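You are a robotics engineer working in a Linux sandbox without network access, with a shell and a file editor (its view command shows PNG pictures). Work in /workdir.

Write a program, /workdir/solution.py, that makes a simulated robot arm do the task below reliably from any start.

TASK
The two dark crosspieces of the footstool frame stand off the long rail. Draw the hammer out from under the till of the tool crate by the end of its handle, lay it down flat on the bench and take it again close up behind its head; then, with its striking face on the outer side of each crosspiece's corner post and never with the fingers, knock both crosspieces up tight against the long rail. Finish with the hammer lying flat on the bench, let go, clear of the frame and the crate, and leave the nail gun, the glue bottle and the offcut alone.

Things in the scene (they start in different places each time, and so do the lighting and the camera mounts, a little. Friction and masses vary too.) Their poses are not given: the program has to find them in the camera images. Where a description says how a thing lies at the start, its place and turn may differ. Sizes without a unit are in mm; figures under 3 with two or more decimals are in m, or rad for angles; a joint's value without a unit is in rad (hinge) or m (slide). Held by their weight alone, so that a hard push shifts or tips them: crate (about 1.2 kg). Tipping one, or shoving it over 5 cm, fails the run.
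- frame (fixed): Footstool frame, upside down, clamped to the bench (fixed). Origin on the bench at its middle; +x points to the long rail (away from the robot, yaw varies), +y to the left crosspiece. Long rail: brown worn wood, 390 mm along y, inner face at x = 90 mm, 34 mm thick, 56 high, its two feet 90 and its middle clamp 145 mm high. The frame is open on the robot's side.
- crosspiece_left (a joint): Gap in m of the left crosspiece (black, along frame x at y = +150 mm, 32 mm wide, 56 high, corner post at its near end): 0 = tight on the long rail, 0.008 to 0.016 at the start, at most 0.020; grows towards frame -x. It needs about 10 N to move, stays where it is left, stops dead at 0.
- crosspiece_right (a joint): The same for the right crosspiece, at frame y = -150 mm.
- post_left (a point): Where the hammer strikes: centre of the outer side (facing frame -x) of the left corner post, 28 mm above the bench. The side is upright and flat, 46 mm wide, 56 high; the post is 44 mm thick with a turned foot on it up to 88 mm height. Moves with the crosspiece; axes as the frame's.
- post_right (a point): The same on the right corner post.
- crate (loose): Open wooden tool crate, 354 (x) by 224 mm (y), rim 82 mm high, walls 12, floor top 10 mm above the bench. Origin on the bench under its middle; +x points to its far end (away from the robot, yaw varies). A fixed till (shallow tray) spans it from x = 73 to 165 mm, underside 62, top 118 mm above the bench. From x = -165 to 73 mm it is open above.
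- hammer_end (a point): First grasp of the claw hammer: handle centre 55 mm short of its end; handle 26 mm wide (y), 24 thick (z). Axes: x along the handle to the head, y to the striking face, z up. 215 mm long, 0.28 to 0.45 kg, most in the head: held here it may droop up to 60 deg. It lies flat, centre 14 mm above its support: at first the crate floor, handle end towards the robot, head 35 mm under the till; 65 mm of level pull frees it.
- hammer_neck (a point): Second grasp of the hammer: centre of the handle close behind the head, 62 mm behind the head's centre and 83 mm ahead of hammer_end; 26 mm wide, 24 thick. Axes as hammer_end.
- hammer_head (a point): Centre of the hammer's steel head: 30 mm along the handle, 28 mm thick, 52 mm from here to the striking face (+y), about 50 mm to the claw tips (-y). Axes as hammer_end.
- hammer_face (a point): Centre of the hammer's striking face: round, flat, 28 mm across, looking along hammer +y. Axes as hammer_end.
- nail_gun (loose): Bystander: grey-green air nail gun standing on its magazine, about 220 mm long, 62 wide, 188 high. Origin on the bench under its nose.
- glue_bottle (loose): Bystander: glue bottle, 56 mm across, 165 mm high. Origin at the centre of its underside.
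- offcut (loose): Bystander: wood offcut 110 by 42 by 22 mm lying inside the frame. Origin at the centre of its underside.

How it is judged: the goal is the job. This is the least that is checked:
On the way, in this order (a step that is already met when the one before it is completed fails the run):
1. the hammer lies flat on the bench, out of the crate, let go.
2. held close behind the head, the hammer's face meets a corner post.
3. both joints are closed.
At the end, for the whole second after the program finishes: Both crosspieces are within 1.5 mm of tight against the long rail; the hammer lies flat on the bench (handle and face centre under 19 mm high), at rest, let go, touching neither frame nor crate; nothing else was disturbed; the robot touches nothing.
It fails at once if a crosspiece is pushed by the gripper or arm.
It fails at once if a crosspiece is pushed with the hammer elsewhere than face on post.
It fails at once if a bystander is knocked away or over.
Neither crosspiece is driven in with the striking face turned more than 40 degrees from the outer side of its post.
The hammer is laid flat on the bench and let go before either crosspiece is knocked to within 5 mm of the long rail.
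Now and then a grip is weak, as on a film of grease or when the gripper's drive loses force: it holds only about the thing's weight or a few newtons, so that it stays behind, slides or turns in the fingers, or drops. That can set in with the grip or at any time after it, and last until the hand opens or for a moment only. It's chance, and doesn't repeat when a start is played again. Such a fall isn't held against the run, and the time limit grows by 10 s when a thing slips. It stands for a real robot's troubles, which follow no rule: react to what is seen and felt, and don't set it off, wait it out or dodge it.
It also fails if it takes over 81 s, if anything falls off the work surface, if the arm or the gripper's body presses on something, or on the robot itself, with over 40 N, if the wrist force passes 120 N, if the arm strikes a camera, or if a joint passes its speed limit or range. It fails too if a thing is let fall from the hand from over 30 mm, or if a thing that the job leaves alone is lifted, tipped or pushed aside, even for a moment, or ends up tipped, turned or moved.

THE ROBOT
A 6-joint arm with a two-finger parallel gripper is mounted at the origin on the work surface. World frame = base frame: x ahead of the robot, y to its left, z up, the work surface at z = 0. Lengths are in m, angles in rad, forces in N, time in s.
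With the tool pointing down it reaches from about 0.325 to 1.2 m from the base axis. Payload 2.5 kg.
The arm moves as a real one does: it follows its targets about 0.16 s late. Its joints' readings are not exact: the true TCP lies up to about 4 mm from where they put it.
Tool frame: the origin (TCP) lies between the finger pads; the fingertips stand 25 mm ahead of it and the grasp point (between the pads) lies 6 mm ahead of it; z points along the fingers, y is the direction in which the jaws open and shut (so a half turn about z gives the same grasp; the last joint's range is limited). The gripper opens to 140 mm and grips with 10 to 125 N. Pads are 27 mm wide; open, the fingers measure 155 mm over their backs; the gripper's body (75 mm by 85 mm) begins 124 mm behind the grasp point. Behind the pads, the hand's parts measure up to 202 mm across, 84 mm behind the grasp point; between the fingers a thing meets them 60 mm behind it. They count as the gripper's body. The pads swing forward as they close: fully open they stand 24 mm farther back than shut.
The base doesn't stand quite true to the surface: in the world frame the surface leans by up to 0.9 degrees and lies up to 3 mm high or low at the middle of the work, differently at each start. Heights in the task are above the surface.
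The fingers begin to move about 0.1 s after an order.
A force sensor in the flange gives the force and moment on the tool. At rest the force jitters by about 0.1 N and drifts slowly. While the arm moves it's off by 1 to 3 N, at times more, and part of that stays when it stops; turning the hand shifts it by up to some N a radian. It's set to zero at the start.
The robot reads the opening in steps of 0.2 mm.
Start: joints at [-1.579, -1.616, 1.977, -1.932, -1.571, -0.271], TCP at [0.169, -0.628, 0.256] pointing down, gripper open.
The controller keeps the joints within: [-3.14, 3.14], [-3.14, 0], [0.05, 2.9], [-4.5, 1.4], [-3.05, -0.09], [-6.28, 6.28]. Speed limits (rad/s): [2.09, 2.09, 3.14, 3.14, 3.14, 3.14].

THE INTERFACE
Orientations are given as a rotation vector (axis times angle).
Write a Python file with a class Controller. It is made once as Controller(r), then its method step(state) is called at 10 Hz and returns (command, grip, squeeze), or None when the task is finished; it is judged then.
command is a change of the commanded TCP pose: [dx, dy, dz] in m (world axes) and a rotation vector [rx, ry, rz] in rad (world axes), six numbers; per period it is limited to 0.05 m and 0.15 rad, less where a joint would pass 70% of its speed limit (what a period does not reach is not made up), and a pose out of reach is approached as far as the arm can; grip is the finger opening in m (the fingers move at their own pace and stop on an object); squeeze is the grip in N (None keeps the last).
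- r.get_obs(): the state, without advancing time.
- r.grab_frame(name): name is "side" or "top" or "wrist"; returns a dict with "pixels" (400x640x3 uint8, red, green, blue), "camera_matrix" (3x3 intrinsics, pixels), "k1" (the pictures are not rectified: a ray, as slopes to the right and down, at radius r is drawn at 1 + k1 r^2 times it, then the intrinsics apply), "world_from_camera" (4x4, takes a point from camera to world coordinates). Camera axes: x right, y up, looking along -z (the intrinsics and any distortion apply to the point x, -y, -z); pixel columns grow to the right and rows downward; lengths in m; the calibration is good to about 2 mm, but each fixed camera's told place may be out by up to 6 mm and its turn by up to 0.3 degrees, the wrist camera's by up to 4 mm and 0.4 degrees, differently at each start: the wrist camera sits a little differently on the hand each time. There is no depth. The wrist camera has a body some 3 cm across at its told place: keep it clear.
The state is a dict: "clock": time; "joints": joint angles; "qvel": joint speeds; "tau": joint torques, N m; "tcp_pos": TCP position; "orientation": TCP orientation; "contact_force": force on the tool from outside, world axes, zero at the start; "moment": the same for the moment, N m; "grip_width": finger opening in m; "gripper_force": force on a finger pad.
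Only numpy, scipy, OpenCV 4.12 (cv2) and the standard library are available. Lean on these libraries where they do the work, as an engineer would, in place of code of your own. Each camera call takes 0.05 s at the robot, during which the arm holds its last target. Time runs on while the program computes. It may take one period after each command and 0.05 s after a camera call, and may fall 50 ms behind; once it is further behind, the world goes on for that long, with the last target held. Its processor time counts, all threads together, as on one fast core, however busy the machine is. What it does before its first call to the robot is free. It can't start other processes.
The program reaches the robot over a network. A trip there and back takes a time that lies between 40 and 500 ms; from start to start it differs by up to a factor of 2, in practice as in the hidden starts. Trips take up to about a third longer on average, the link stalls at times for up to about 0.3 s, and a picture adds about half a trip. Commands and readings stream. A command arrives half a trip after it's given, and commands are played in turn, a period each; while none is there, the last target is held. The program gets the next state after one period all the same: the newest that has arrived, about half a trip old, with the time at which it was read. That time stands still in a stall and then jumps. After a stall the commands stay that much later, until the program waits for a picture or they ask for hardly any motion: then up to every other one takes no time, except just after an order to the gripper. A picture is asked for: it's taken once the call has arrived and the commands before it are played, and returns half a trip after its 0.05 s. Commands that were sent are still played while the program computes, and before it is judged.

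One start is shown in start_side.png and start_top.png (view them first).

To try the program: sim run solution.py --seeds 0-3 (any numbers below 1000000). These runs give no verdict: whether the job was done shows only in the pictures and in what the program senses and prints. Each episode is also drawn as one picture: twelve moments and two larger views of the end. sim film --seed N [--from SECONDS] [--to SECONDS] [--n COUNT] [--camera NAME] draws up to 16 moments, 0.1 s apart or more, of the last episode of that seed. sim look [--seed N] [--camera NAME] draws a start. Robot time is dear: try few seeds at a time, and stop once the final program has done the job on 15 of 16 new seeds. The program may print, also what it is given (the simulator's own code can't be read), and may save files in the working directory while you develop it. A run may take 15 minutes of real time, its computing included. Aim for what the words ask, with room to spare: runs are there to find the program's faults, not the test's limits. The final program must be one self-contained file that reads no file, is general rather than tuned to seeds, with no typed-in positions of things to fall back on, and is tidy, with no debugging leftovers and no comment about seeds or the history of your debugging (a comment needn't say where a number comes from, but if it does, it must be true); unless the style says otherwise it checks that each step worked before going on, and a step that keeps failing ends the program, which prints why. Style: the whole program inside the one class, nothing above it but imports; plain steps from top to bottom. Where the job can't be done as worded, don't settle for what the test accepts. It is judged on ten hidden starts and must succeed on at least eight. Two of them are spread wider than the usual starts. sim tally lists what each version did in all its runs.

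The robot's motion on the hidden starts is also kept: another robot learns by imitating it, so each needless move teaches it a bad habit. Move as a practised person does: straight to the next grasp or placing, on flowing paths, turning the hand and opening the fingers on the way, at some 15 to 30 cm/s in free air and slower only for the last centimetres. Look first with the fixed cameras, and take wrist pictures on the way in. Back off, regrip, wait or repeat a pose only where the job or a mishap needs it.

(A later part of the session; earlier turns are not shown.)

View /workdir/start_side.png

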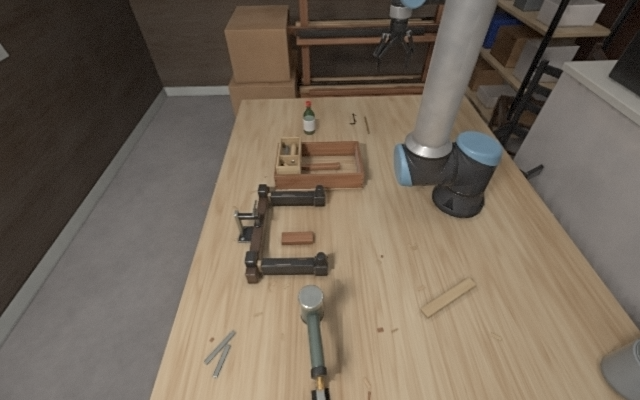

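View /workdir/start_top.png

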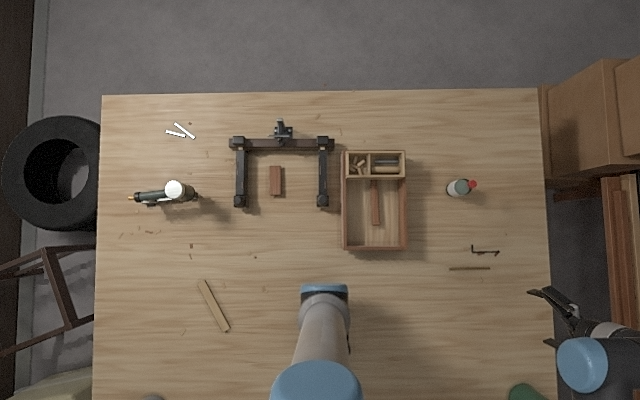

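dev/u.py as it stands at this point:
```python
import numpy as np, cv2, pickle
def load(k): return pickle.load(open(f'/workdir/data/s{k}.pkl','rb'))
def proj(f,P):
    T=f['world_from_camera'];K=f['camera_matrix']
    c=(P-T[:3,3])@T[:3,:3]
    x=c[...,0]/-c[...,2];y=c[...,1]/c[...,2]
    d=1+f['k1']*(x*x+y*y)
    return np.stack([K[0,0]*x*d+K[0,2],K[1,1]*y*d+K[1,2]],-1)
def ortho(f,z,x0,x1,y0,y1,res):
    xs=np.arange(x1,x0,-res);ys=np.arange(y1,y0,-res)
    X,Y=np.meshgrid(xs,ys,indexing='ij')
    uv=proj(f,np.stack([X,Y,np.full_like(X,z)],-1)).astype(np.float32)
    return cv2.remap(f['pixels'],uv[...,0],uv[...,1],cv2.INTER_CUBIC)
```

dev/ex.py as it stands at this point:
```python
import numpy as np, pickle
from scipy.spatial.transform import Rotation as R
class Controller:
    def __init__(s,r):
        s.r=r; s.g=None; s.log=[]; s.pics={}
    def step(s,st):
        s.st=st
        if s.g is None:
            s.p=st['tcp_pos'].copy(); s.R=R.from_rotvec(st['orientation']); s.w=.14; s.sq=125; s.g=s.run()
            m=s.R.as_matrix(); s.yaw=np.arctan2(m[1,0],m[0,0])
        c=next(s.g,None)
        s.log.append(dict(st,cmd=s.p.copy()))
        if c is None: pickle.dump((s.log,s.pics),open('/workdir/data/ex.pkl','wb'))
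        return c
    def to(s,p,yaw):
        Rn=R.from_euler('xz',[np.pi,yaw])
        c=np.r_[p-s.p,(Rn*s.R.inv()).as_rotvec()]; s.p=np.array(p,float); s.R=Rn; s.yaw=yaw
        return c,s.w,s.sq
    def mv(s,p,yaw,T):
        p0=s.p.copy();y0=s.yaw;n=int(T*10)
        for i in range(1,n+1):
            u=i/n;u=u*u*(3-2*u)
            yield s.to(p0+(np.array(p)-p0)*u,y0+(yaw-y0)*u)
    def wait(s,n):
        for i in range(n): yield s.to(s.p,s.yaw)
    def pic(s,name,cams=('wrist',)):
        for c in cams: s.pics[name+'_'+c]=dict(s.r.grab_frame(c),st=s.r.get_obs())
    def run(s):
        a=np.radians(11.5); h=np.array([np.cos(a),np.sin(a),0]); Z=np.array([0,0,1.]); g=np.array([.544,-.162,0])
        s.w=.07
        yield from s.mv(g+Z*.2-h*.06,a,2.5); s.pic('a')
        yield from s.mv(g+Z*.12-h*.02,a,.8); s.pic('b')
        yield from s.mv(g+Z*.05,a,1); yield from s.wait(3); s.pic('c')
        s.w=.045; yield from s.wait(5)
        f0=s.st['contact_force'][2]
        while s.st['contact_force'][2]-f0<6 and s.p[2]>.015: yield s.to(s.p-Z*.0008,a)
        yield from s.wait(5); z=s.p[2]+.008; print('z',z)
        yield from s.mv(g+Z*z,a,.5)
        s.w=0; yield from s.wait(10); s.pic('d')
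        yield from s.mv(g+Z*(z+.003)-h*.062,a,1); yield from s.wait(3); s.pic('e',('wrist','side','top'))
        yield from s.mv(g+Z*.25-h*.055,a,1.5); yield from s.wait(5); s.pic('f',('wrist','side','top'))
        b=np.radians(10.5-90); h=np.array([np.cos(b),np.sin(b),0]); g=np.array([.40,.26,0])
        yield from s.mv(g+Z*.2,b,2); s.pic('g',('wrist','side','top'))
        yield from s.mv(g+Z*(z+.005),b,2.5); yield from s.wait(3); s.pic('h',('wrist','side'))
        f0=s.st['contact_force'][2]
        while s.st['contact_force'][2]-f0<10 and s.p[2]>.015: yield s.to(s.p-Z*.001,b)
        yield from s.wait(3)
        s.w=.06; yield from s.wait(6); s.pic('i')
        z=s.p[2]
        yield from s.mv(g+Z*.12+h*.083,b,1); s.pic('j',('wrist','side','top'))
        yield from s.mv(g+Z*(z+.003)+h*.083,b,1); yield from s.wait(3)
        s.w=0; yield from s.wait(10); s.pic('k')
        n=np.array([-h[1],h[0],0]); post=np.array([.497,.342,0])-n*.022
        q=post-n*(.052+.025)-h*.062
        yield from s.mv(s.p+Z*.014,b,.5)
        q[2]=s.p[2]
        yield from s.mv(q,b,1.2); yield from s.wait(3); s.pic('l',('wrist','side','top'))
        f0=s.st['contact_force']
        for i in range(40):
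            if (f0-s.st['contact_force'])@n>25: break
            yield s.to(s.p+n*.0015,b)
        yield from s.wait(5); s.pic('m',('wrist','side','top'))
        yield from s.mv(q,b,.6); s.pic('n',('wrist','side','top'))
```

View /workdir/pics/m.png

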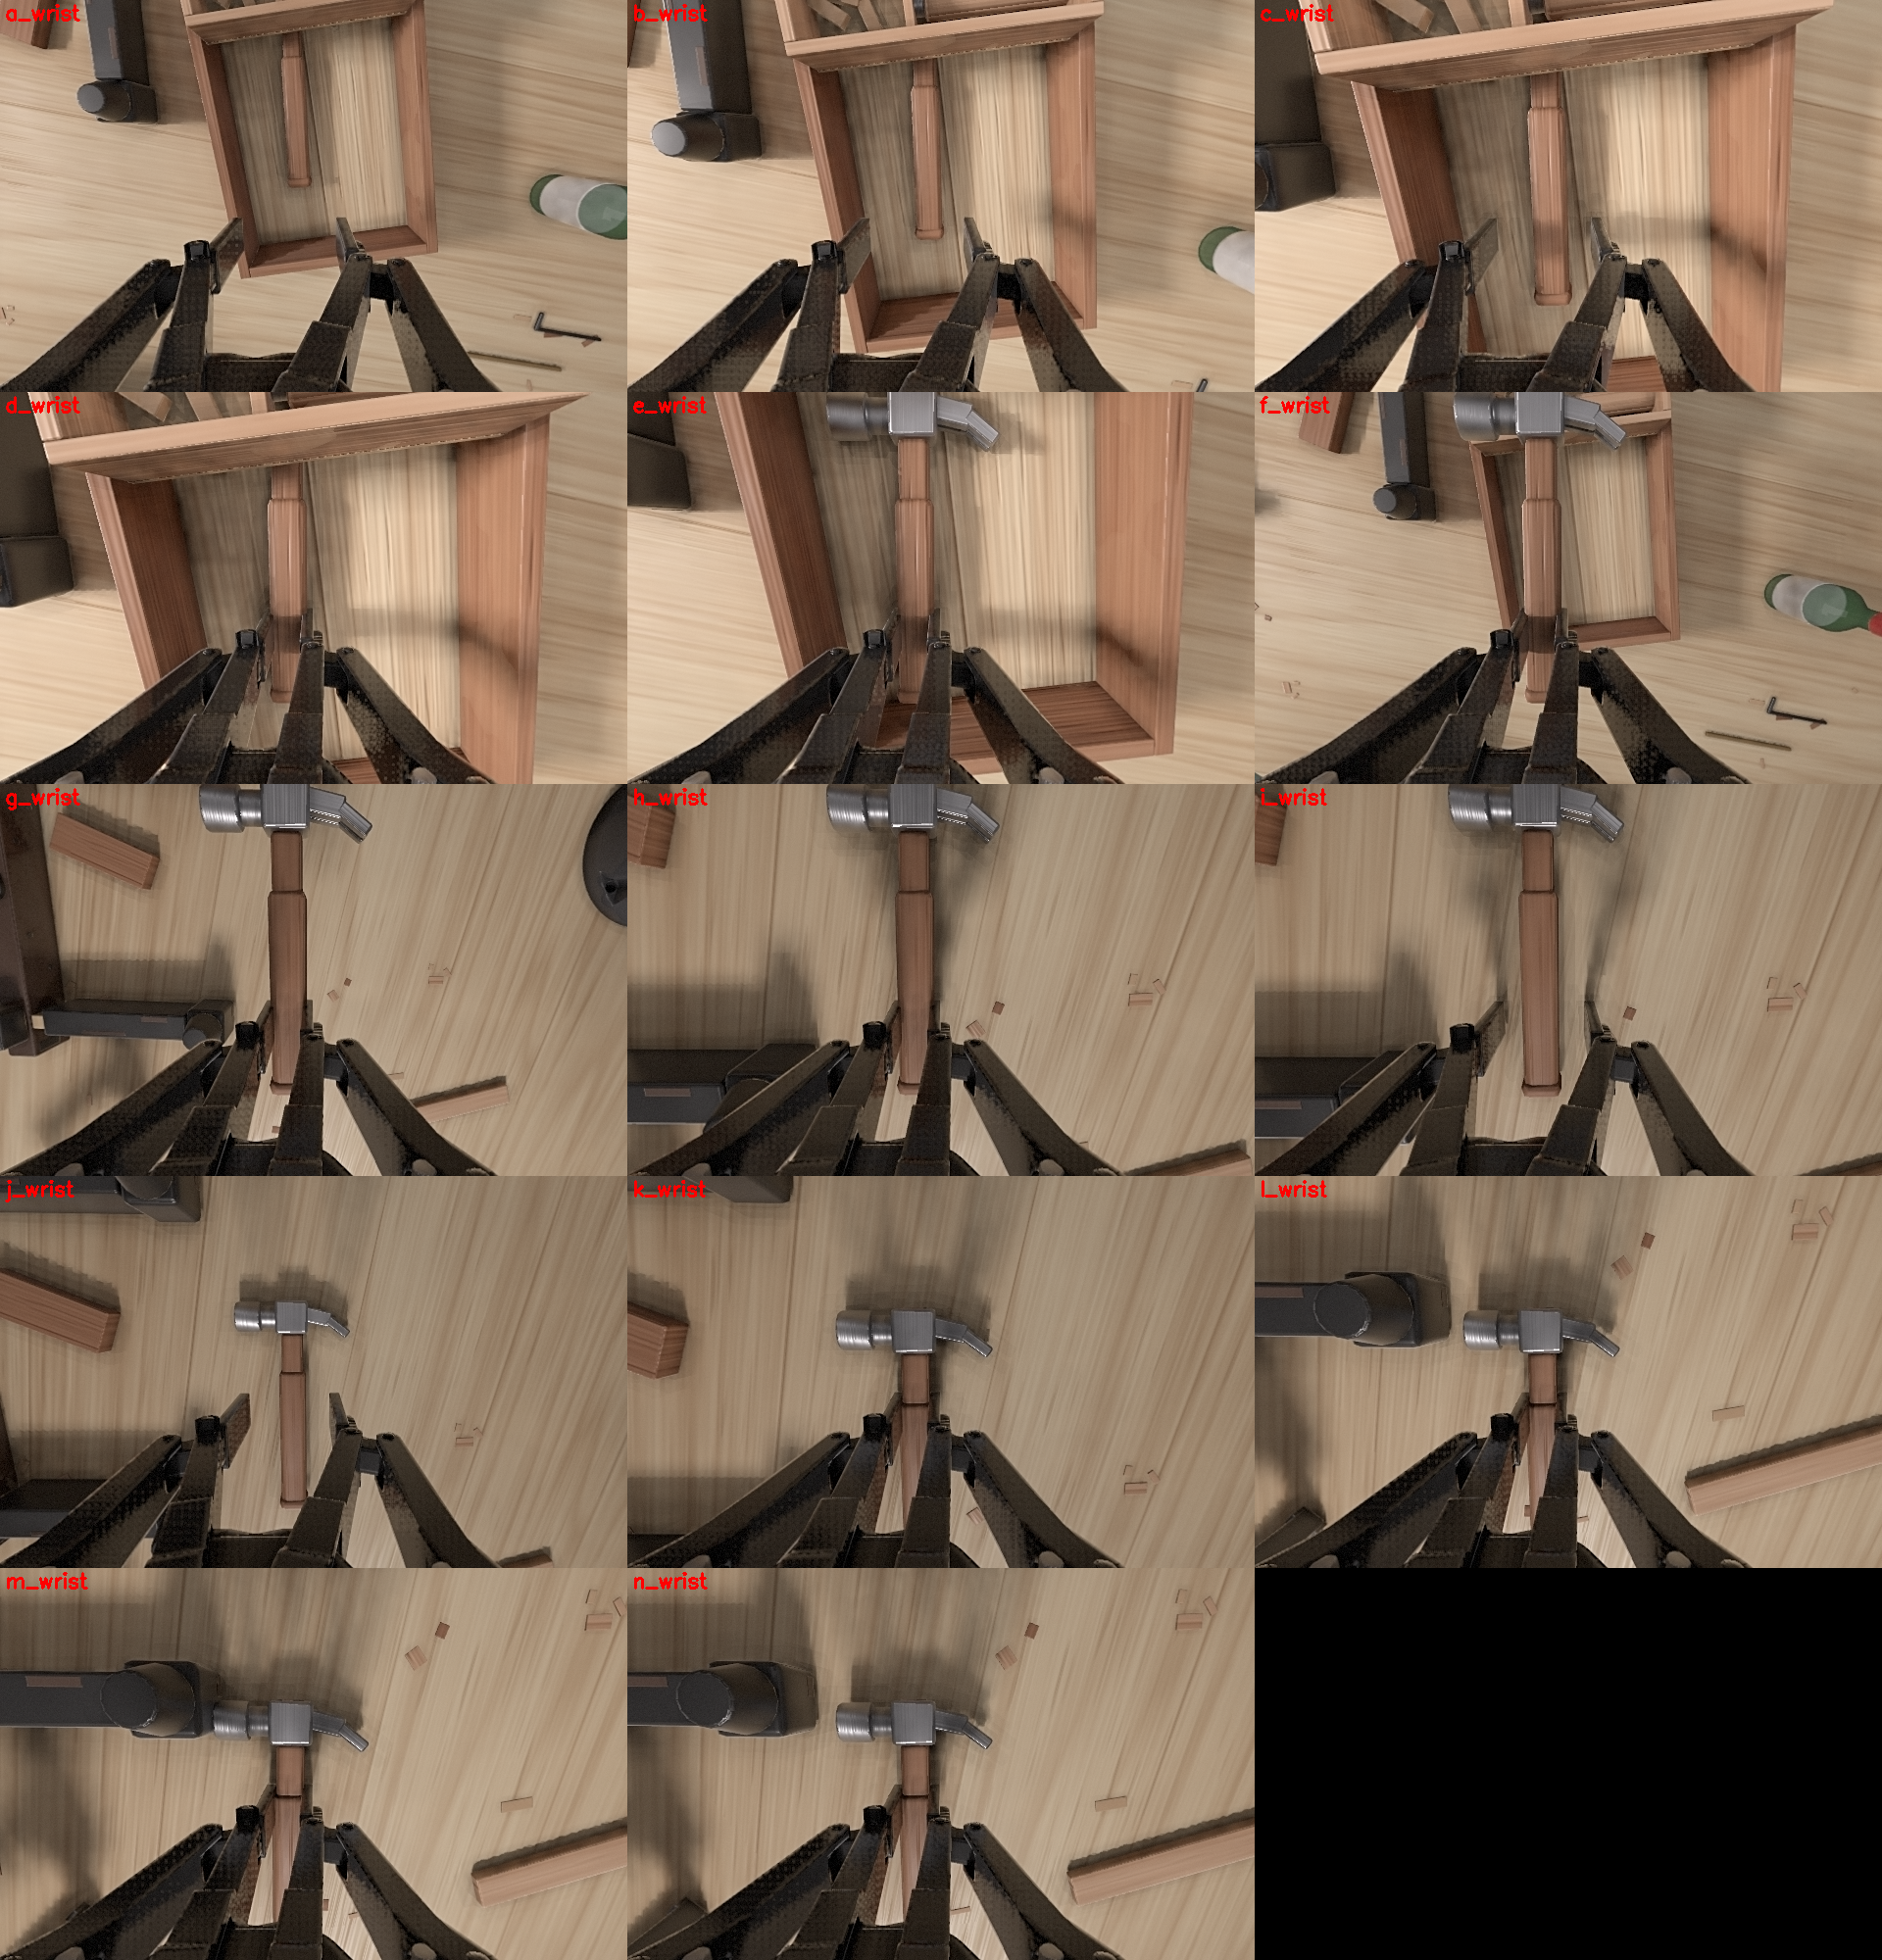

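```bash
cd /workdir; cat >> dev/u.py <<'E'
def ortho2(f,o,yaw,z,x0,x1,y0,y1,res,grid=.01):
    xs=np.arange(x1,x0,-res);ys=np.arange(y1,y0,-res)
    X,Y=np.meshgrid(xs,ys,indexing='ij');c,s=np.cos(yaw),np.sin(yaw)
    uv=proj(f,np.stack([o[0]+c*X-s*Y,o[1]+s*X+c*Y,np.full_like(X,z)],-1)).astype(np.float32)
    a=cv2.remap(f['pixels'],uv[...,0],uv[...,1],cv2.INTER_CUBIC)[...,::-1].copy()
    for x in np.arange(np.ceil(x0/grid),x1/grid)*grid:
        r=int(round((x1-x)/res));cv2.putText(a,'%d'%round(x*1e3),(0,r+4),0,.35,(255,0,0))
        for y in np.arange(np.ceil(y0/grid),y1/grid)*grid:
            q=int(round((y1-y)/res));cv2.circle(a,(q,r),1,(0,255,0),-1);cv2.putText(a,'%d'%round(y*1e3),(q-8,10),0,.35,(255,0,0))
    return a
E
python3 - <<'E'
import sys;sys.path.insert(0,'/workdir/dev')
from u import *
log,p=pickle.load(open('data/ex.pkl','rb'))
b=np.radians(-79.5);h=np.array([np.cos(b),np.sin(b)]);o=np.array([.40,.26])+.145*h
a=ortho2(p['j_wrist'],o,b,.024,-.22,.03,-.08,.08,.00025)
c=ortho2(p['k_wrist'],o,b,.024,-.22,.03,-.08,.08,.00025)
cv2.imwrite('pics/m.png',np.hstack([a,c]))
ims=[cv2.resize(p[k]['pixels'][...,::-1],None,fx=1.5,fy=1.5,interpolation=cv2.INTER_CUBIC) for k in ('g_wrist','l_wrist','l_side','l_top')]
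cv2.imwrite('pics/m2.png',np.vstack([np.hstack(ims[:2]),np.hstack(ims[2:])]))
E
```

View /workdir/pics/m.png

View /workdir/pics/m2.png

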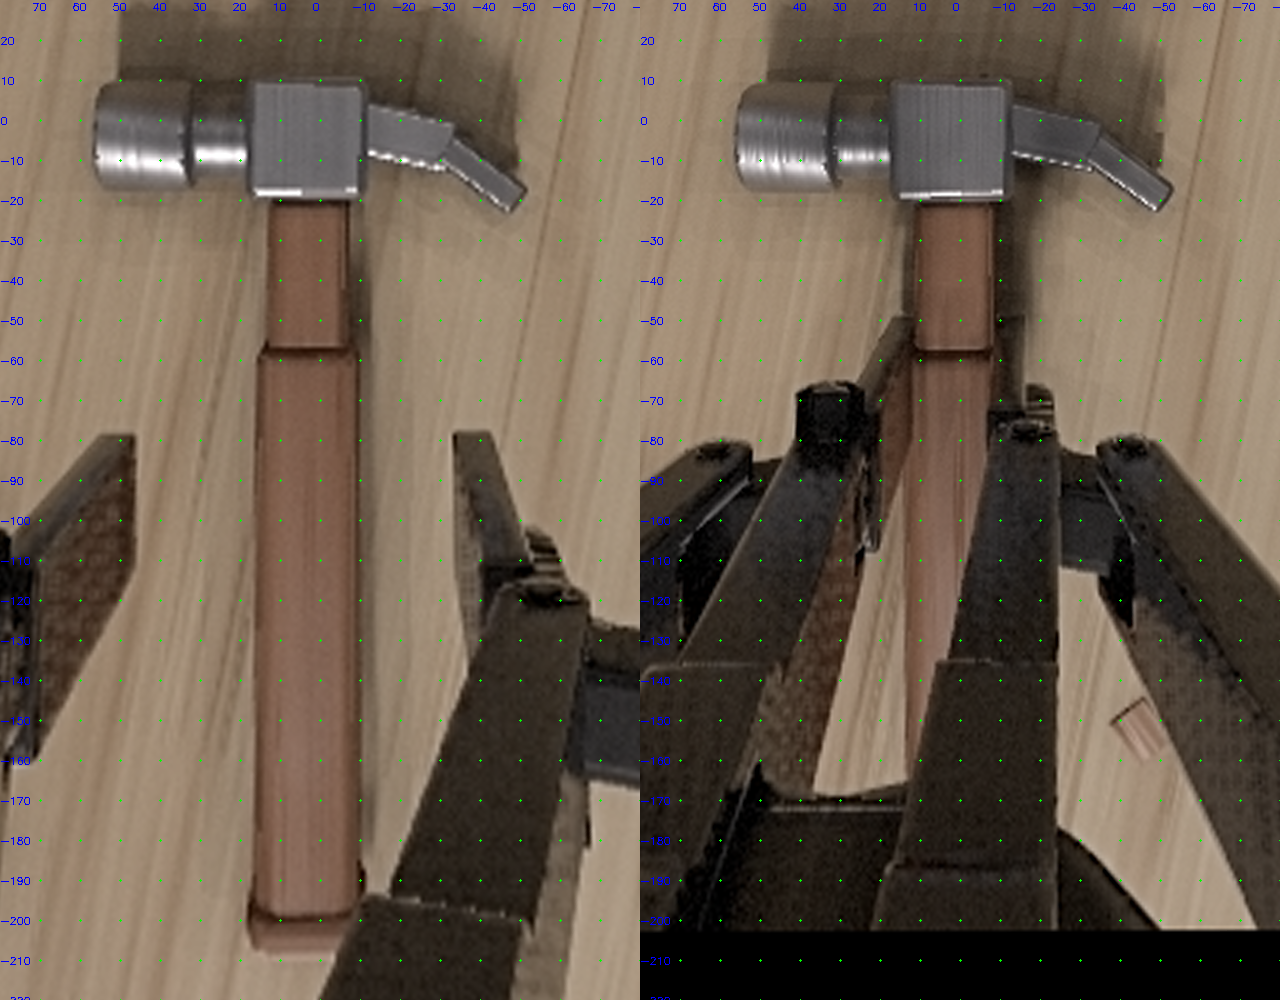

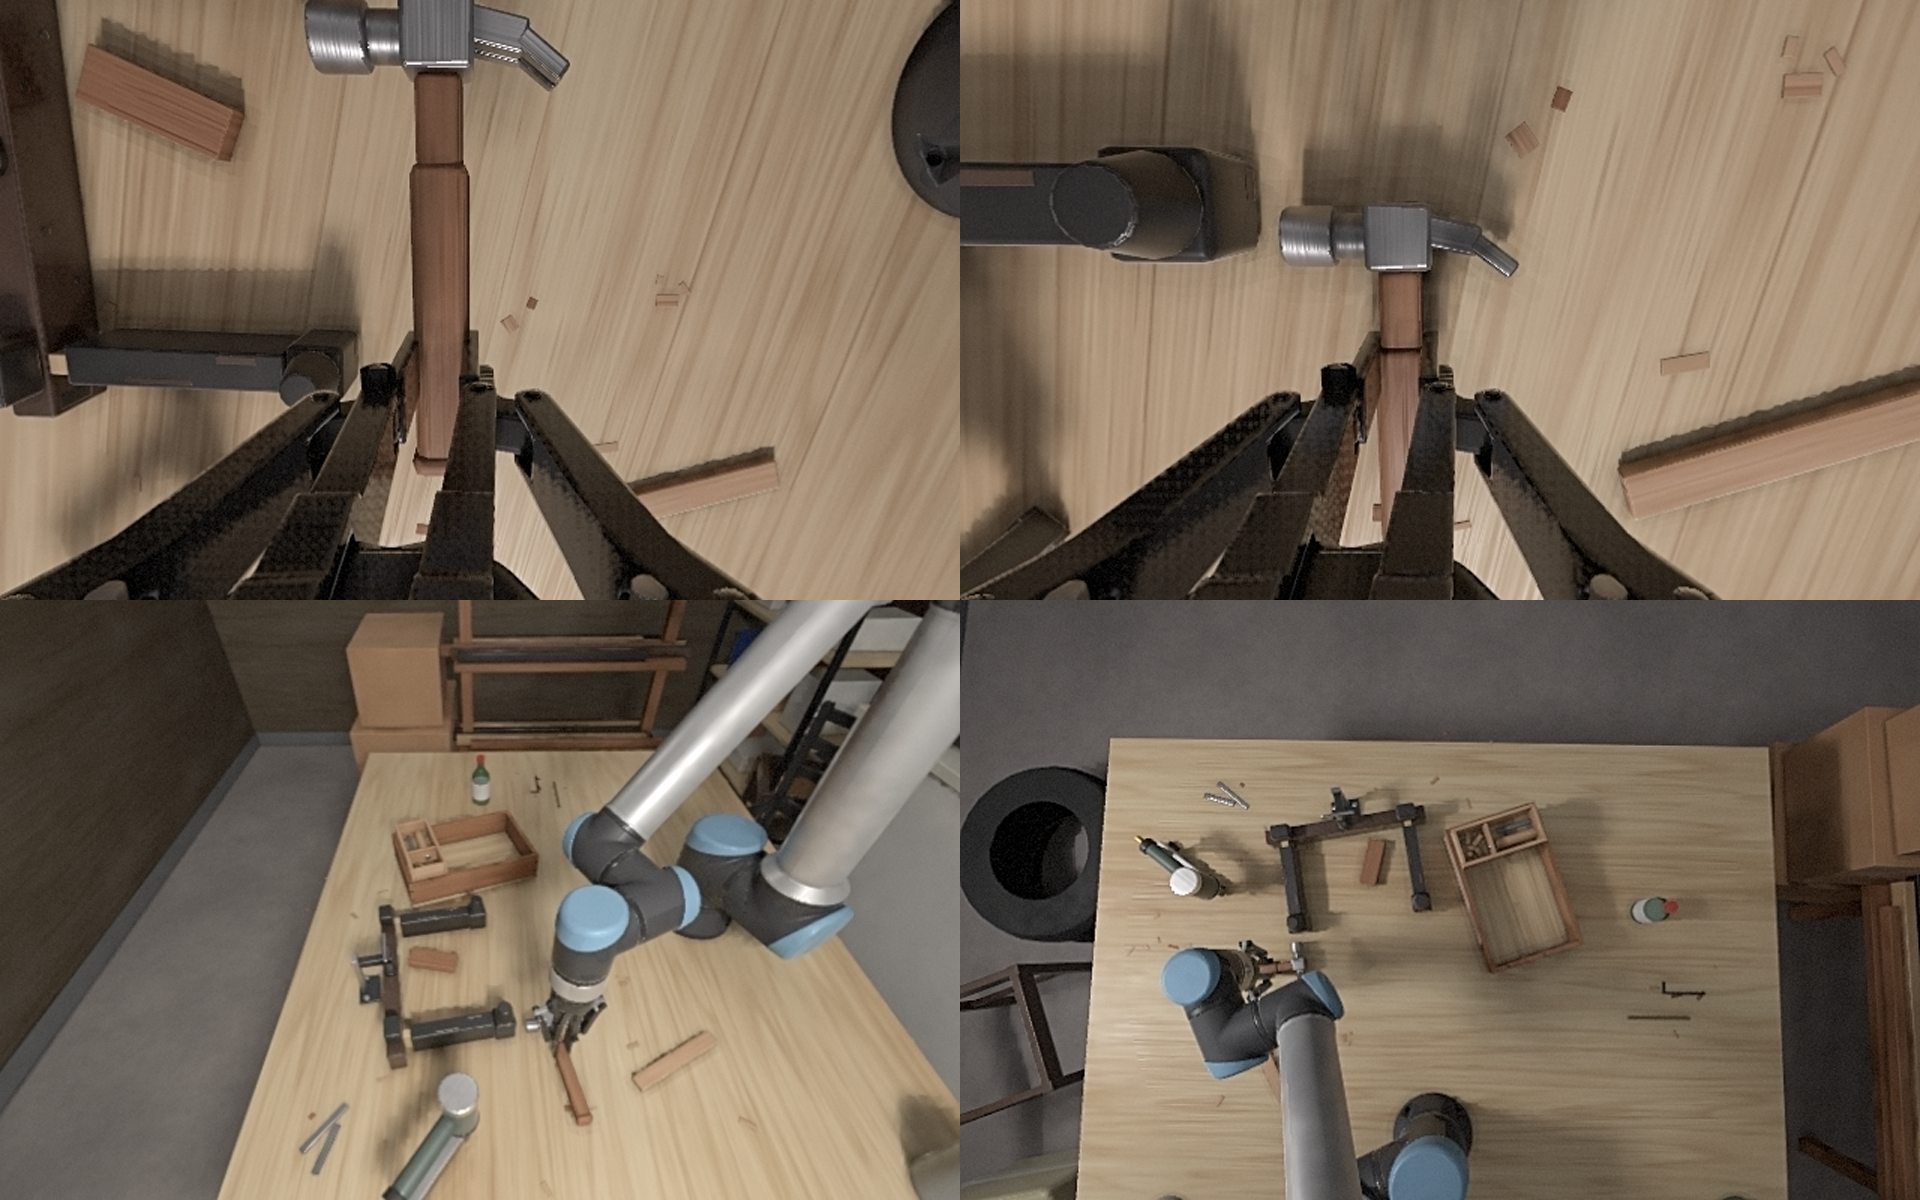

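```bash
cd /workdir; cat > dev/vis.py <<'E'
import itertools

import cv2
import numpy as np
from scipy.optimize import least_squares
from scipy.spatial.transform import Rotation


class Controller:
    def __init__(self, r):
        self.robot = r
        cv2.setNumThreads(1)
        self.build_models()

    # ------------------------------------------------------------------ shapes

    @staticmethod
    def box(xs, ys, zs):
        """Corners, in m, of a box whose spans are given in mm."""
        return np.array(list(itertools.product(xs, ys, zs))) / 1000

    def build_models(self):
        """Each thing is a list of convex parts: (corners, colour cue, index of the gap it moves with)."""
        box = self.box
        ring = [(np.cos(a), np.sin(a)) for a in np.arange(12) * np.pi / 6]

        def head_round(radius, ys):
            return np.array([(radius * c, y, radius * s) for c, s in ring for y in ys]) / 1000

        def claw(outline):
            return np.array([(x, y, z) for x, y in outline for z in (-10, 10)]) / 1000

        self.hammer_parts = [
            (box((-192, -52), (-12, 12), (-10, 10)), "red", None),
            (box((-200, -192), (-13.5, 13.5), (-11, 11)), "red", None),
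            (box((-52, -15), (-10, 10), (-9, 9)), "red", None),
            (box((-14.5, 14.5), (-14, 14), (-13, 13)), "steel", None),
            (head_round(11, (14, 29)), "steel", None),
            (head_round(14, (29, 52)), "steel", None),
            (claw([(9, -14), (-4, -14), (-6, -32), (5, -35)]), "steel", None),
            (claw([(1, -35), (-6, -32), (-17, -48), (-11, -52)]), "steel", None)]
        self.crate_parts = [
            (box((-177, 177), (100, 112), (10, 82)), "red", None),
            (box((-177, 177), (-112, -100), (10, 82)), "red", None),
            (box((-177, -165), (-112, 112), (10, 82)), "red", None),
            (box((165, 177), (-112, 112), (10, 82)), None, None),
            (box((73, 165), (-100, 100), (62, 118)), None, None)]
        self.frame_parts = [
            (box((90, 124), (-195, 195), (0, 56)), "dark", None),
            (box((85, 185), (-45, 45), (0, 145)), None, None)]
        for gap, y in enumerate((150, -150)):
            foot = [(-102 + radius * c, y + radius * s, z) for c, s in ring for radius, z in ((20, 56), (15, 88))]
            self.frame_parts += [
                (box((86, 128), (y - 22, y + 22), (56, 90)), "dark", None),
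                (box((-80, 76), (y - 16, y + 16), (0, 56)), "dark", gap),
                (box((76, 110), (y - 16, y + 16), (0, 56)), None, gap),
                (box((-124, -80), (y - 23, y + 23), (0, 56)), "dark", gap),
                (np.array(foot) / 1000, "dark", gap)]

    def hand_shapes(self, state):
        """World corners of convex pieces that cover the gripper."""
        half = 500 * state["grip_width"]
        pieces = [self.box((-40, 40), (-65, 65), (-135, -112))]
        for side in (1, -1):
            pieces.append(self.box((-14, 14), (side * half, side * (half + 9)), (-50, 25)))
            pieces.append(np.vstack([self.box((-18, 18), (side * half, side * (half + 38)), (-45,)),
                                     self.box((-20, 20), (side * 5, side * (half / 2 + 68)), (-112,))]))
        turn = Rotation.from_rotvec(state["orientation"])
        return [turn.apply(p) + state["tcp_pos"] for p in pieces]

    @staticmethod
    def place(pose, points):
        """Points of a thing in the world. A pose is x, y, z, yaw, pitch, roll, then any gaps."""
        return Rotation.from_euler("ZYX", pose[3:6]).apply(points) + pose[:3]

    def shapes(self, parts, pose):
        """World corners of each part of a thing."""
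        return [self.place(pose, corners - (0 if gap is None else pose[6 + gap], 0, 0))
                for corners, _, gap in parts]

    # ------------------------------------------------------------------ seeing

    def make_view(self, shot):
        """A rectified picture as colour cues, with its projection matrix."""
        matrix = shot["camera_matrix"]
        pixels = cv2.undistort(shot["pixels"], matrix, np.array([shot["k1"], 0, 0, 0]))
        red, green, blue = cv2.split(cv2.log(cv2.GaussianBlur(pixels.astype(np.float32), (0, 0), 0.7) + 10))
        cues = {"red": 6 * (red - green), "steel": 3 * (blue - red), "dark": 2 * blue - 2 * red - green}
        extrinsic = np.diag([1, -1, -1]) @ np.linalg.inv(shot["world_from_camera"])[:3]
        return {"cues": cues, "projection": matrix @ extrinsic, "hand": []}

    @staticmethod
    def project(view, points):
        seen = points @ view["projection"][:, :3].T + view["projection"][:, 3]
        return seen[:, :2] / np.maximum(seen[:, 2:], 0.01)

    def cover(self, view, shapes, margin=0):
        """Mask of the pixels that convex shapes cover."""
        mask = np.zeros(view["cues"]["red"].shape, np.uint8)
        for corners in shapes:
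            outline = cv2.convexHull(np.round(8 * self.project(view, corners)).astype(np.int32))
            cv2.fillConvexPoly(mask, outline, 1, shift=3)
        return cv2.dilate(mask, np.ones((2 * margin + 1,) * 2, np.uint8))

    def search(self, view, patches, height, centre, radius, yaws, hidden=()):
        """Best match of a flat pattern in the view from above. Returns x, y, yaw and a score.

        patches are (cue, x span, y span, weight), in mm; later ones are drawn over earlier ones.
        """
        cell = 0.004
        outlines = [self.box(xs, ys, (0,))[[0, 1, 3, 2]] for _, xs, ys, _ in patches]
        half = int(max(np.linalg.norm(o, axis=1).max() for o in outlines) / cell) + 1
        size = 2 * (half + int(radius / cell)) + 1
        corner = np.asarray(centre[:2]) - cell * (size // 2)
        warp = view["projection"] @ [[cell, 0, corner[0]], [0, cell, corner[1]], [0, 0, height], [0, 0, 1]]

        def from_above(image, outside):
            return cv2.warpPerspective(image, warp, (size, size), borderValue=outside,
                                       flags=cv2.INTER_LINEAR | cv2.WARP_INVERSE_MAP)

        shown = from_above(self.cover(view, [*hidden, *view["hand"]], 2), 1) == 0
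        if not shown.any():
            return 0, 0, 0, 0
        maps = {}
        for cue in {patch[0] for patch in patches}:
            flat = from_above(view["cues"][cue], 0)
            maps[cue] = np.clip(flat - np.median(flat[shown]), 0, 1) * shown
        best = (0, 0, 0, -np.inf)
        for yaw in yaws:
            patterns = {cue: np.zeros((2 * half + 1,) * 2, np.float32) for cue in maps}
            for (cue, _, _, weight), outline in zip(patches, outlines):
                turned = Rotation.from_euler("z", yaw).apply(outline)[:, :2] / cell + half
                cv2.fillConvexPoly(patterns[cue], np.round(8 * turned).astype(np.int32), weight, shift=3)
            match = sum(cv2.matchTemplate(maps[cue], patterns[cue], cv2.TM_CCORR) for cue in maps)
            _, score, _, at = cv2.minMaxLoc(match / sum(p[p > 0].sum() for p in patterns.values()))
            if score > best[3]:
                best = (*(corner + cell * (np.array(at) + half)), yaw, score)
        return best

    def find_outline(self, view, parts, pose, reach, hidden):
        """Sample a thing's visible outline and look up to `reach` pixels across it for the true edge.

        Returns a row per sample: point (3), gap index, normal (2), edge pixel (2), edge strength.
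        """
        shapes = self.shapes(parts, pose)
        own = self.cover(view, shapes)
        rows = []
        for (corners, cue, gap), shape in zip(parts, shapes):
            if cue is None:
                continue
            pixels = self.project(view, shape)
            ends = cv2.convexHull(pixels.astype(np.float32), returnPoints=False)[:, 0]
            for a, b in zip(ends, np.roll(ends, -1)):
                along = pixels[b] - pixels[a]
                length = np.hypot(*along)
                if length > 2.5:
                    count = int(np.clip(length / 4, 1, 40))
                    row = np.empty((count, 7))
                    row[:, :3] = corners[a] + np.outer((np.arange(count) + 0.5) / count, corners[b] - corners[a])
                    row[:, 3:] = -1 if gap is None else gap, along[1] / length, -along[0] / length, list(view["cues"]).index(cue)
                    rows.append(row)
        if not rows:
            return np.empty((0, 9))
        rows = np.vstack(rows)
        pixels, normals = self.project(view, self.place_samples(pose, rows)), rows[:, 4:6]
        offsets = np.arange(-reach - 2, reach + 2.1, 0.5)
        across = (pixels[:, None] + offsets[:, None] * normals[:, None]).astype(np.float32)
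        blocked = cv2.remap(hidden, across, None, cv2.INTER_NEAREST, borderValue=1) > 0
        inside = cv2.remap(own, across, None, cv2.INTER_NEAREST)[:, np.searchsorted(offsets, 2)] > 0
        profiles = np.choose(rows[:, 6:].astype(int),
                             [cv2.remap(cue, across, None, cv2.INTER_LINEAR) for cue in view["cues"].values()])
        step = cv2.filter2D(np.nan_to_num(profiles), -1, np.array([[1, 2, 3, 2, 0, -2, -3, -2, -1]]) / 8)
        step[cv2.dilate(blocked.astype(np.uint8), np.ones((1, 7), np.uint8)) > 0] = 0
        peak = 4 + (step * np.exp(-0.5 * (offsets / (1.2 * reach)) ** 2))[:, 4:-4].argmax(axis=1)
        before, top, after = (step[np.arange(len(rows)), peak + k] for k in (-1, 0, 1))
        shift = offsets[peak] + np.clip(0.25 * (after - before) / np.maximum(2 * top - before - after, 1e-6), -0.25, 0.25)
        found = np.column_stack([rows[:, :6], pixels + shift[:, None] * normals, top])
        return found[~inside & ~blocked[:, len(offsets) // 2]]

    def place_samples(self, pose, rows):
        points = rows[:, :3].copy()
        points[:, 0] -= np.append(pose[6:], 0)[rows[:, 3].astype(int)]
        return self.place(pose, points)

    def fit(self, views, parts, guess, spread, reaches, hidden=()):
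        """Fit a thing's outline to the pictures. `spread` is the doubt in each figure of the guess.

        Returns the pose and the share of the visible outline that lies on a clear edge.
        """
        guess, spread = np.array(guess, float), np.array(spread, float)
        masks = [self.cover(view, hidden, 1) | self.cover(view, view["hand"], 5) for view in views]
        change = np.zeros(len(guess))
        for reach in reaches:
            samples = [self.find_outline(view, parts, guess + spread * change, reach, mask)
                       for view, mask in zip(views, masks)]
            strength = np.concatenate([rows[:, 8] for rows in samples])
            if len(strength) < 15:
                return guess, 0.0
            weight = np.clip(strength / 0.4 - 0.25, 0, 1)

            def misses(change):
                pose = guess + spread * change
                return np.concatenate([
                    ((self.project(view, self.place_samples(pose, rows)) - rows[:, 6:8]) * rows[:, 4:6]).sum(axis=1)
                    for view, rows in zip(views, samples) if len(rows)])

            change = least_squares(lambda c: np.r_[0.4 * weight * misses(c), 0.5 * c], change, loss="soft_l1",
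                                   f_scale=0.25, max_nfev=6, ftol=1e-3).x
        self.dbg = samples
        return guess + spread * change, np.mean((np.abs(misses(change)) < 1.5) & (strength > 0.2))
E
cat > dev/t1.py <<'E'
import sys,time;sys.path.insert(0,'/workdir/dev')
from u import *
from vis import *
np.set_printoptions(precision=1,suppress=True,linewidth=200)
C=Controller(None)
def fmt(q): return np.r_[q[:3]*1e3,np.degrees(q[3:6]),q[6:]*1e3]
def mk(f):
    v=C.make_view(f); v['img']=cv2.resize(cv2.undistort(f['pixels'],f['camera_matrix'],np.array([f['k1'],0,0,0]))[...,::-1],None,fx=3,fy=3,interpolation=cv2.INTER_CUBIC)
    return v
def draw(vs,q):
    for v,rows in zip(vs,C.dbg):
        if not len(rows): continue
        for p,e,s in zip(C.project(v,C.place_samples(q,rows)),rows[:,6:8],rows[:,8]):
            cv2.circle(v['img'],tuple(np.round(e*3+1).astype(int)),1,(0,0,255) if s>.2 else (255,0,0),-1)
            cv2.circle(v['img'],tuple(np.round(p*3+1).astype(int)),1,(0,255,0),-1)
FR=[("dark",(-175,150),(-215,215),-.25),("dark",(90,124),(-195,195),1),("dark",(-136,90),(132,168),1),("dark",(-136,90),(-168,-132),1)]
CR=[("red",(-200,200),(-135,135),-.6),("red",(-177,177),(-112,112),1),("red",(-160,165),(-95,95),-.2),("red",(73,165),(-100,100),.2),("red",(-100,73),(-35,35),0)]
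HA=[("red",(-225,-25),(-32,32),-.5),("red",(-200,-15),(-12,12),1),("steel",(-14,14),(-45,52),1)]
def start(d):
    t=time.process_time();top,side=C.make_view(d['top']),C.make_view(d['side']);t0=time.process_time()-t
    top,side=mk(d['top']),mk(d['side'])
    t=time.process_time()
    yaws=np.radians(np.arange(-40,41,4))
    x,y,a,s=C.search(top,FR,.05,(.62,.1),.35,yaws); 
    x2,y2,a2,s2=C.search(top,CR,.07,(.58,-.2),.35,yaws); t1=time.process_time()
    fr,g=C.fit([top,side],C.frame_parts,[x,y,0,a,0,0,.012,.012],[.02,.02,.005,.05,.01,.01,.005,.005],(5,3,2)); draw([top,side],fr)
    cr,g2=C.fit([top,side],C.crate_parts,[x2,y2,0,a2,0,0],[.02,.02,.005,.05,.01,.01],(5,3,2),C.shapes(C.frame_parts,fr)); draw([top,side],cr);t2=time.process_time()
    hid=C.shapes(C.crate_parts,cr)
    x3,y3,a3,s3=C.search(top,HA,.03,C.place(cr,[.108,0,0]),.05,cr[3]+np.radians(np.arange(-20,21,2.5)),hid)
    ha,g3=C.fit([top],C.hammer_parts,[x3,y3,cr[2]+.024,a3,0,0],[.01,.01,.001,.05,.001,.001],(3,2),hid); draw([top],ha)
    rel=Rotation.from_euler('z',-cr[3]).apply(ha[:3]-cr[:3])
    print(fmt(fr),'%.2f %.2f'%(s,g),fmt(cr),'%.2f %.2f'%(s2,g2),rel*1e3,'%.1f %.2f %.2f'%(np.degrees(ha[3]-cr[3]),s3,g3),'t %.2f %.2f %.2f %.2f'%(t0,t1-t,t2-t1,time.process_time()-t2))
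    return top,side,fr,cr,ha
if __name__=='__main__':
  ims=[]
  for k in range(20):
    top,side,*_=start(load(k))
    if k in(0,18): ims.append(np.hstack([top['img'][300:900,550:1450],side['img'][350:950,600:1300]]))
  cv2.imwrite('pics/m.png',np.vstack(ims))
E
python3 dev/t1.py
```

View /workdir/pics/m.png

```text
[630.8 202.5  -3.3  11.   -0.7   0.2   4.5   5.1] 0.71 0.89 [ 588.6 -184.9   -7.5   18.5   -0.     1.5] 0.35 0.96 [79.9 15.5 24. ] -7.6 0.32 0.59 t 0.06 0.16 0.17 0.09
[600.  157.6  -0.1  16.9  -0.2   0.4   2.   -0.9] 0.73 0.84 [ 450.  -278.6    2.2   -8.4    1.2    0.4] 0.45 0.90 [89. -7. 24.] 2.7 0.44 0.87 t 0.07 0.17 0.19 0.10
[683.7 188.   -5.    4.3  -0.2   0.3  -1.6   5.6] 0.73 0.89 [ 511.6 -190.3   -8.     1.    -0.1    1.8] 0.37 0.96 [80.1 10.3 24. ] -2.9 0.27 0.31 t 0.02 0.17 0.19 0.09
[623.3 164.2  -9.2  11.8  -1.1  -0.6   5.8   5. ] 0.70 0.85 [ 506.4 -240.4   -7.3    0.4   -0.     0.3] 0.22 0.74 [ 80.  -10.5  24. ] 0.3 0.22 0.38 t 0.02 0.17 0.20 0.10
[683.3 184.9  -5.5  -3.1  -0.3   0.3  -0.8   0.7] 0.72 0.88 [ 579.2 -194.3    0.     6.     0.4    1.1] 0.36 0.94 [80.3  1.  24. ] -0.6 0.29 0.67 t 0.02 0.16 0.19 0.08
[659.3 169.   -3.3   5.6  -0.2   0.    2.    2.7] 0.72 0.82 [ 486.5 -334.8   -4.9   -9.6    0.2    1.7] 0.24 0.74 [80.3 18.8 24. ] -3.7 0.23 0.42 t 0.01 0.12 0.12 0.07
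[627.3  35.3  -4.    0.8   0.1  -0.5   4.7   8.3] 0.56 0.71 [ 568.3 -332.9   -2.2   -1.1    0.1    0.4] 0.23 0.70 [ 84.4 -17.5  24. ] 3.2 0.24 0.60 t 0.02 0.15 0.19 0.10
[683.8 229.3  -2.9   7.2  -0.4  -0.1  -2.4   1.6] 0.72 0.86 [ 491.7 -235.5   -7.2    0.4    0.     1.3] 0.26 0.82 [79.9  1.3 24. ] -2.7 0.19 0.41 t 0.02 0.14 0.12 0.07
[601.   86.4   0.9   2.5  -0.2  -0.   -1.6   2.8] 0.68 0.82 [ 527.6 -382.     9.1  -14.    -0.4    1.2] 0.33 0.85 [82.7  6.  24. ] -2.3 0.27 0.44 t 0.02 0.11 0.12 0.07
[642.2 210.7 -16.    8.   -0.3   0.2   8.    8.7] 0.70 0.75 [ 555.9 -250.9  -15.5    7.1    0.4    0.2] 0.41 0.89 [76.5  4.5 24. ] -4.3 0.27 0.37 t 0.02 0.10 0.12 0.07
[643.3  36.   -9.1 -11.1  -0.1  -0.1   6.7   3.2] 0.65 0.65 [ 491.  -357.7   -2.2    3.3    0.     1.3] 0.35 0.84 [80.8 15.8 24. ] -2.0 0.31 0.69 t 0.01 0.11 0.11 0.07
[599.  218.7  -5.4   4.3   0.1   0.   -1.6  -0.7] 0.69 0.65 [ 515.7 -283.    -0.1   -2.7   -0.     1. ] 0.39 0.78 [83.5  9.9 24. ] 1.8 0.32 0.60 t 0.01 0.11 0.13 0.06
[577.5 230.8   0.1   0.6  -0.9  -0.7  -3.5   3.4] 0.73 0.77 [ 494.6 -376.    12.2  -12.3   -0.6    0.7] 0.45 0.89 [106.4  12.7  24. ] 0.5 0.38 1.00 t 0.01 0.11 0.13 0.09
[720.6 130.5   0.9  -2.8   0.2  -0.1   3.2   8.5] 0.60 0.71 [ 564.  -217.9    2.1   -2.3    0.     0.8] 0.20 0.69 [83.1 20.3 24. ] 5.0 0.20 0.60 t 0.02 0.14 0.15 0.08
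[624.6 166.    1.5  17.5  -0.1  -0.5  -1.   -2.9] 0.68 0.78 [ 505.7 -208.5    1.5    9.8   -0.6    0.8] 0.32 0.85 [77.8 12.  24. ] -2.8 0.31 0.76 t 0.02 0.14 0.16 0.08
[654.8  85.9  -4.8 -13.9   0.1  -0.    2.4   2.9] 0.55 0.77 [ 517.8 -262.3   -9.2   -9.    -0.3    1.2] 0.22 0.79 [80.9 16.3 24. ] 4.5 0.27 0.77 t 0.02 0.14 0.15 0.08
[589.1 199.4  -3.4   6.7   0.   -0.8  -4.5  -2.6] 0.73 0.77 [ 474.6 -255.1    2.6    8.9   -0.2    1.9] 0.41 0.83 [80.9 11.2 24. ] 4.3 0.41 0.69 t 0.02 0.15 0.21 0.10
[679.3  69.    4.8   5.7   0.2   0.2   2.    4.3] 0.58 0.70 [ 458.3 -301.4    4.1    2.7    0.     1.7] 0.28 0.76 [79.4 -9.1 24. ] 2.4 0.21 0.58 t 0.02 0.16 0.18 0.09
[624.1 207.9  -6.6   6.6  -0.8  -0.2   5.6   1.4] 0.71 0.80 [ 568.1 -196.    -7.     5.1   -0.1    0.6] 0.20 0.81 [109.5  -4.4  24. ] 5.0 0.23 1.00 t 0.02 0.15 0.19 0.10
[600.3 202.6   2.1  -3.6  -0.6   0.1   2.7   0.5] 0.63 0.75 [ 560.7 -192.5    1.6   13.    -0.2    2. ] 0.40 0.89 [80.4 21.3 24. ] 2.4 0.27 0.42 t 0.02 0.16 0.20 0.10
```

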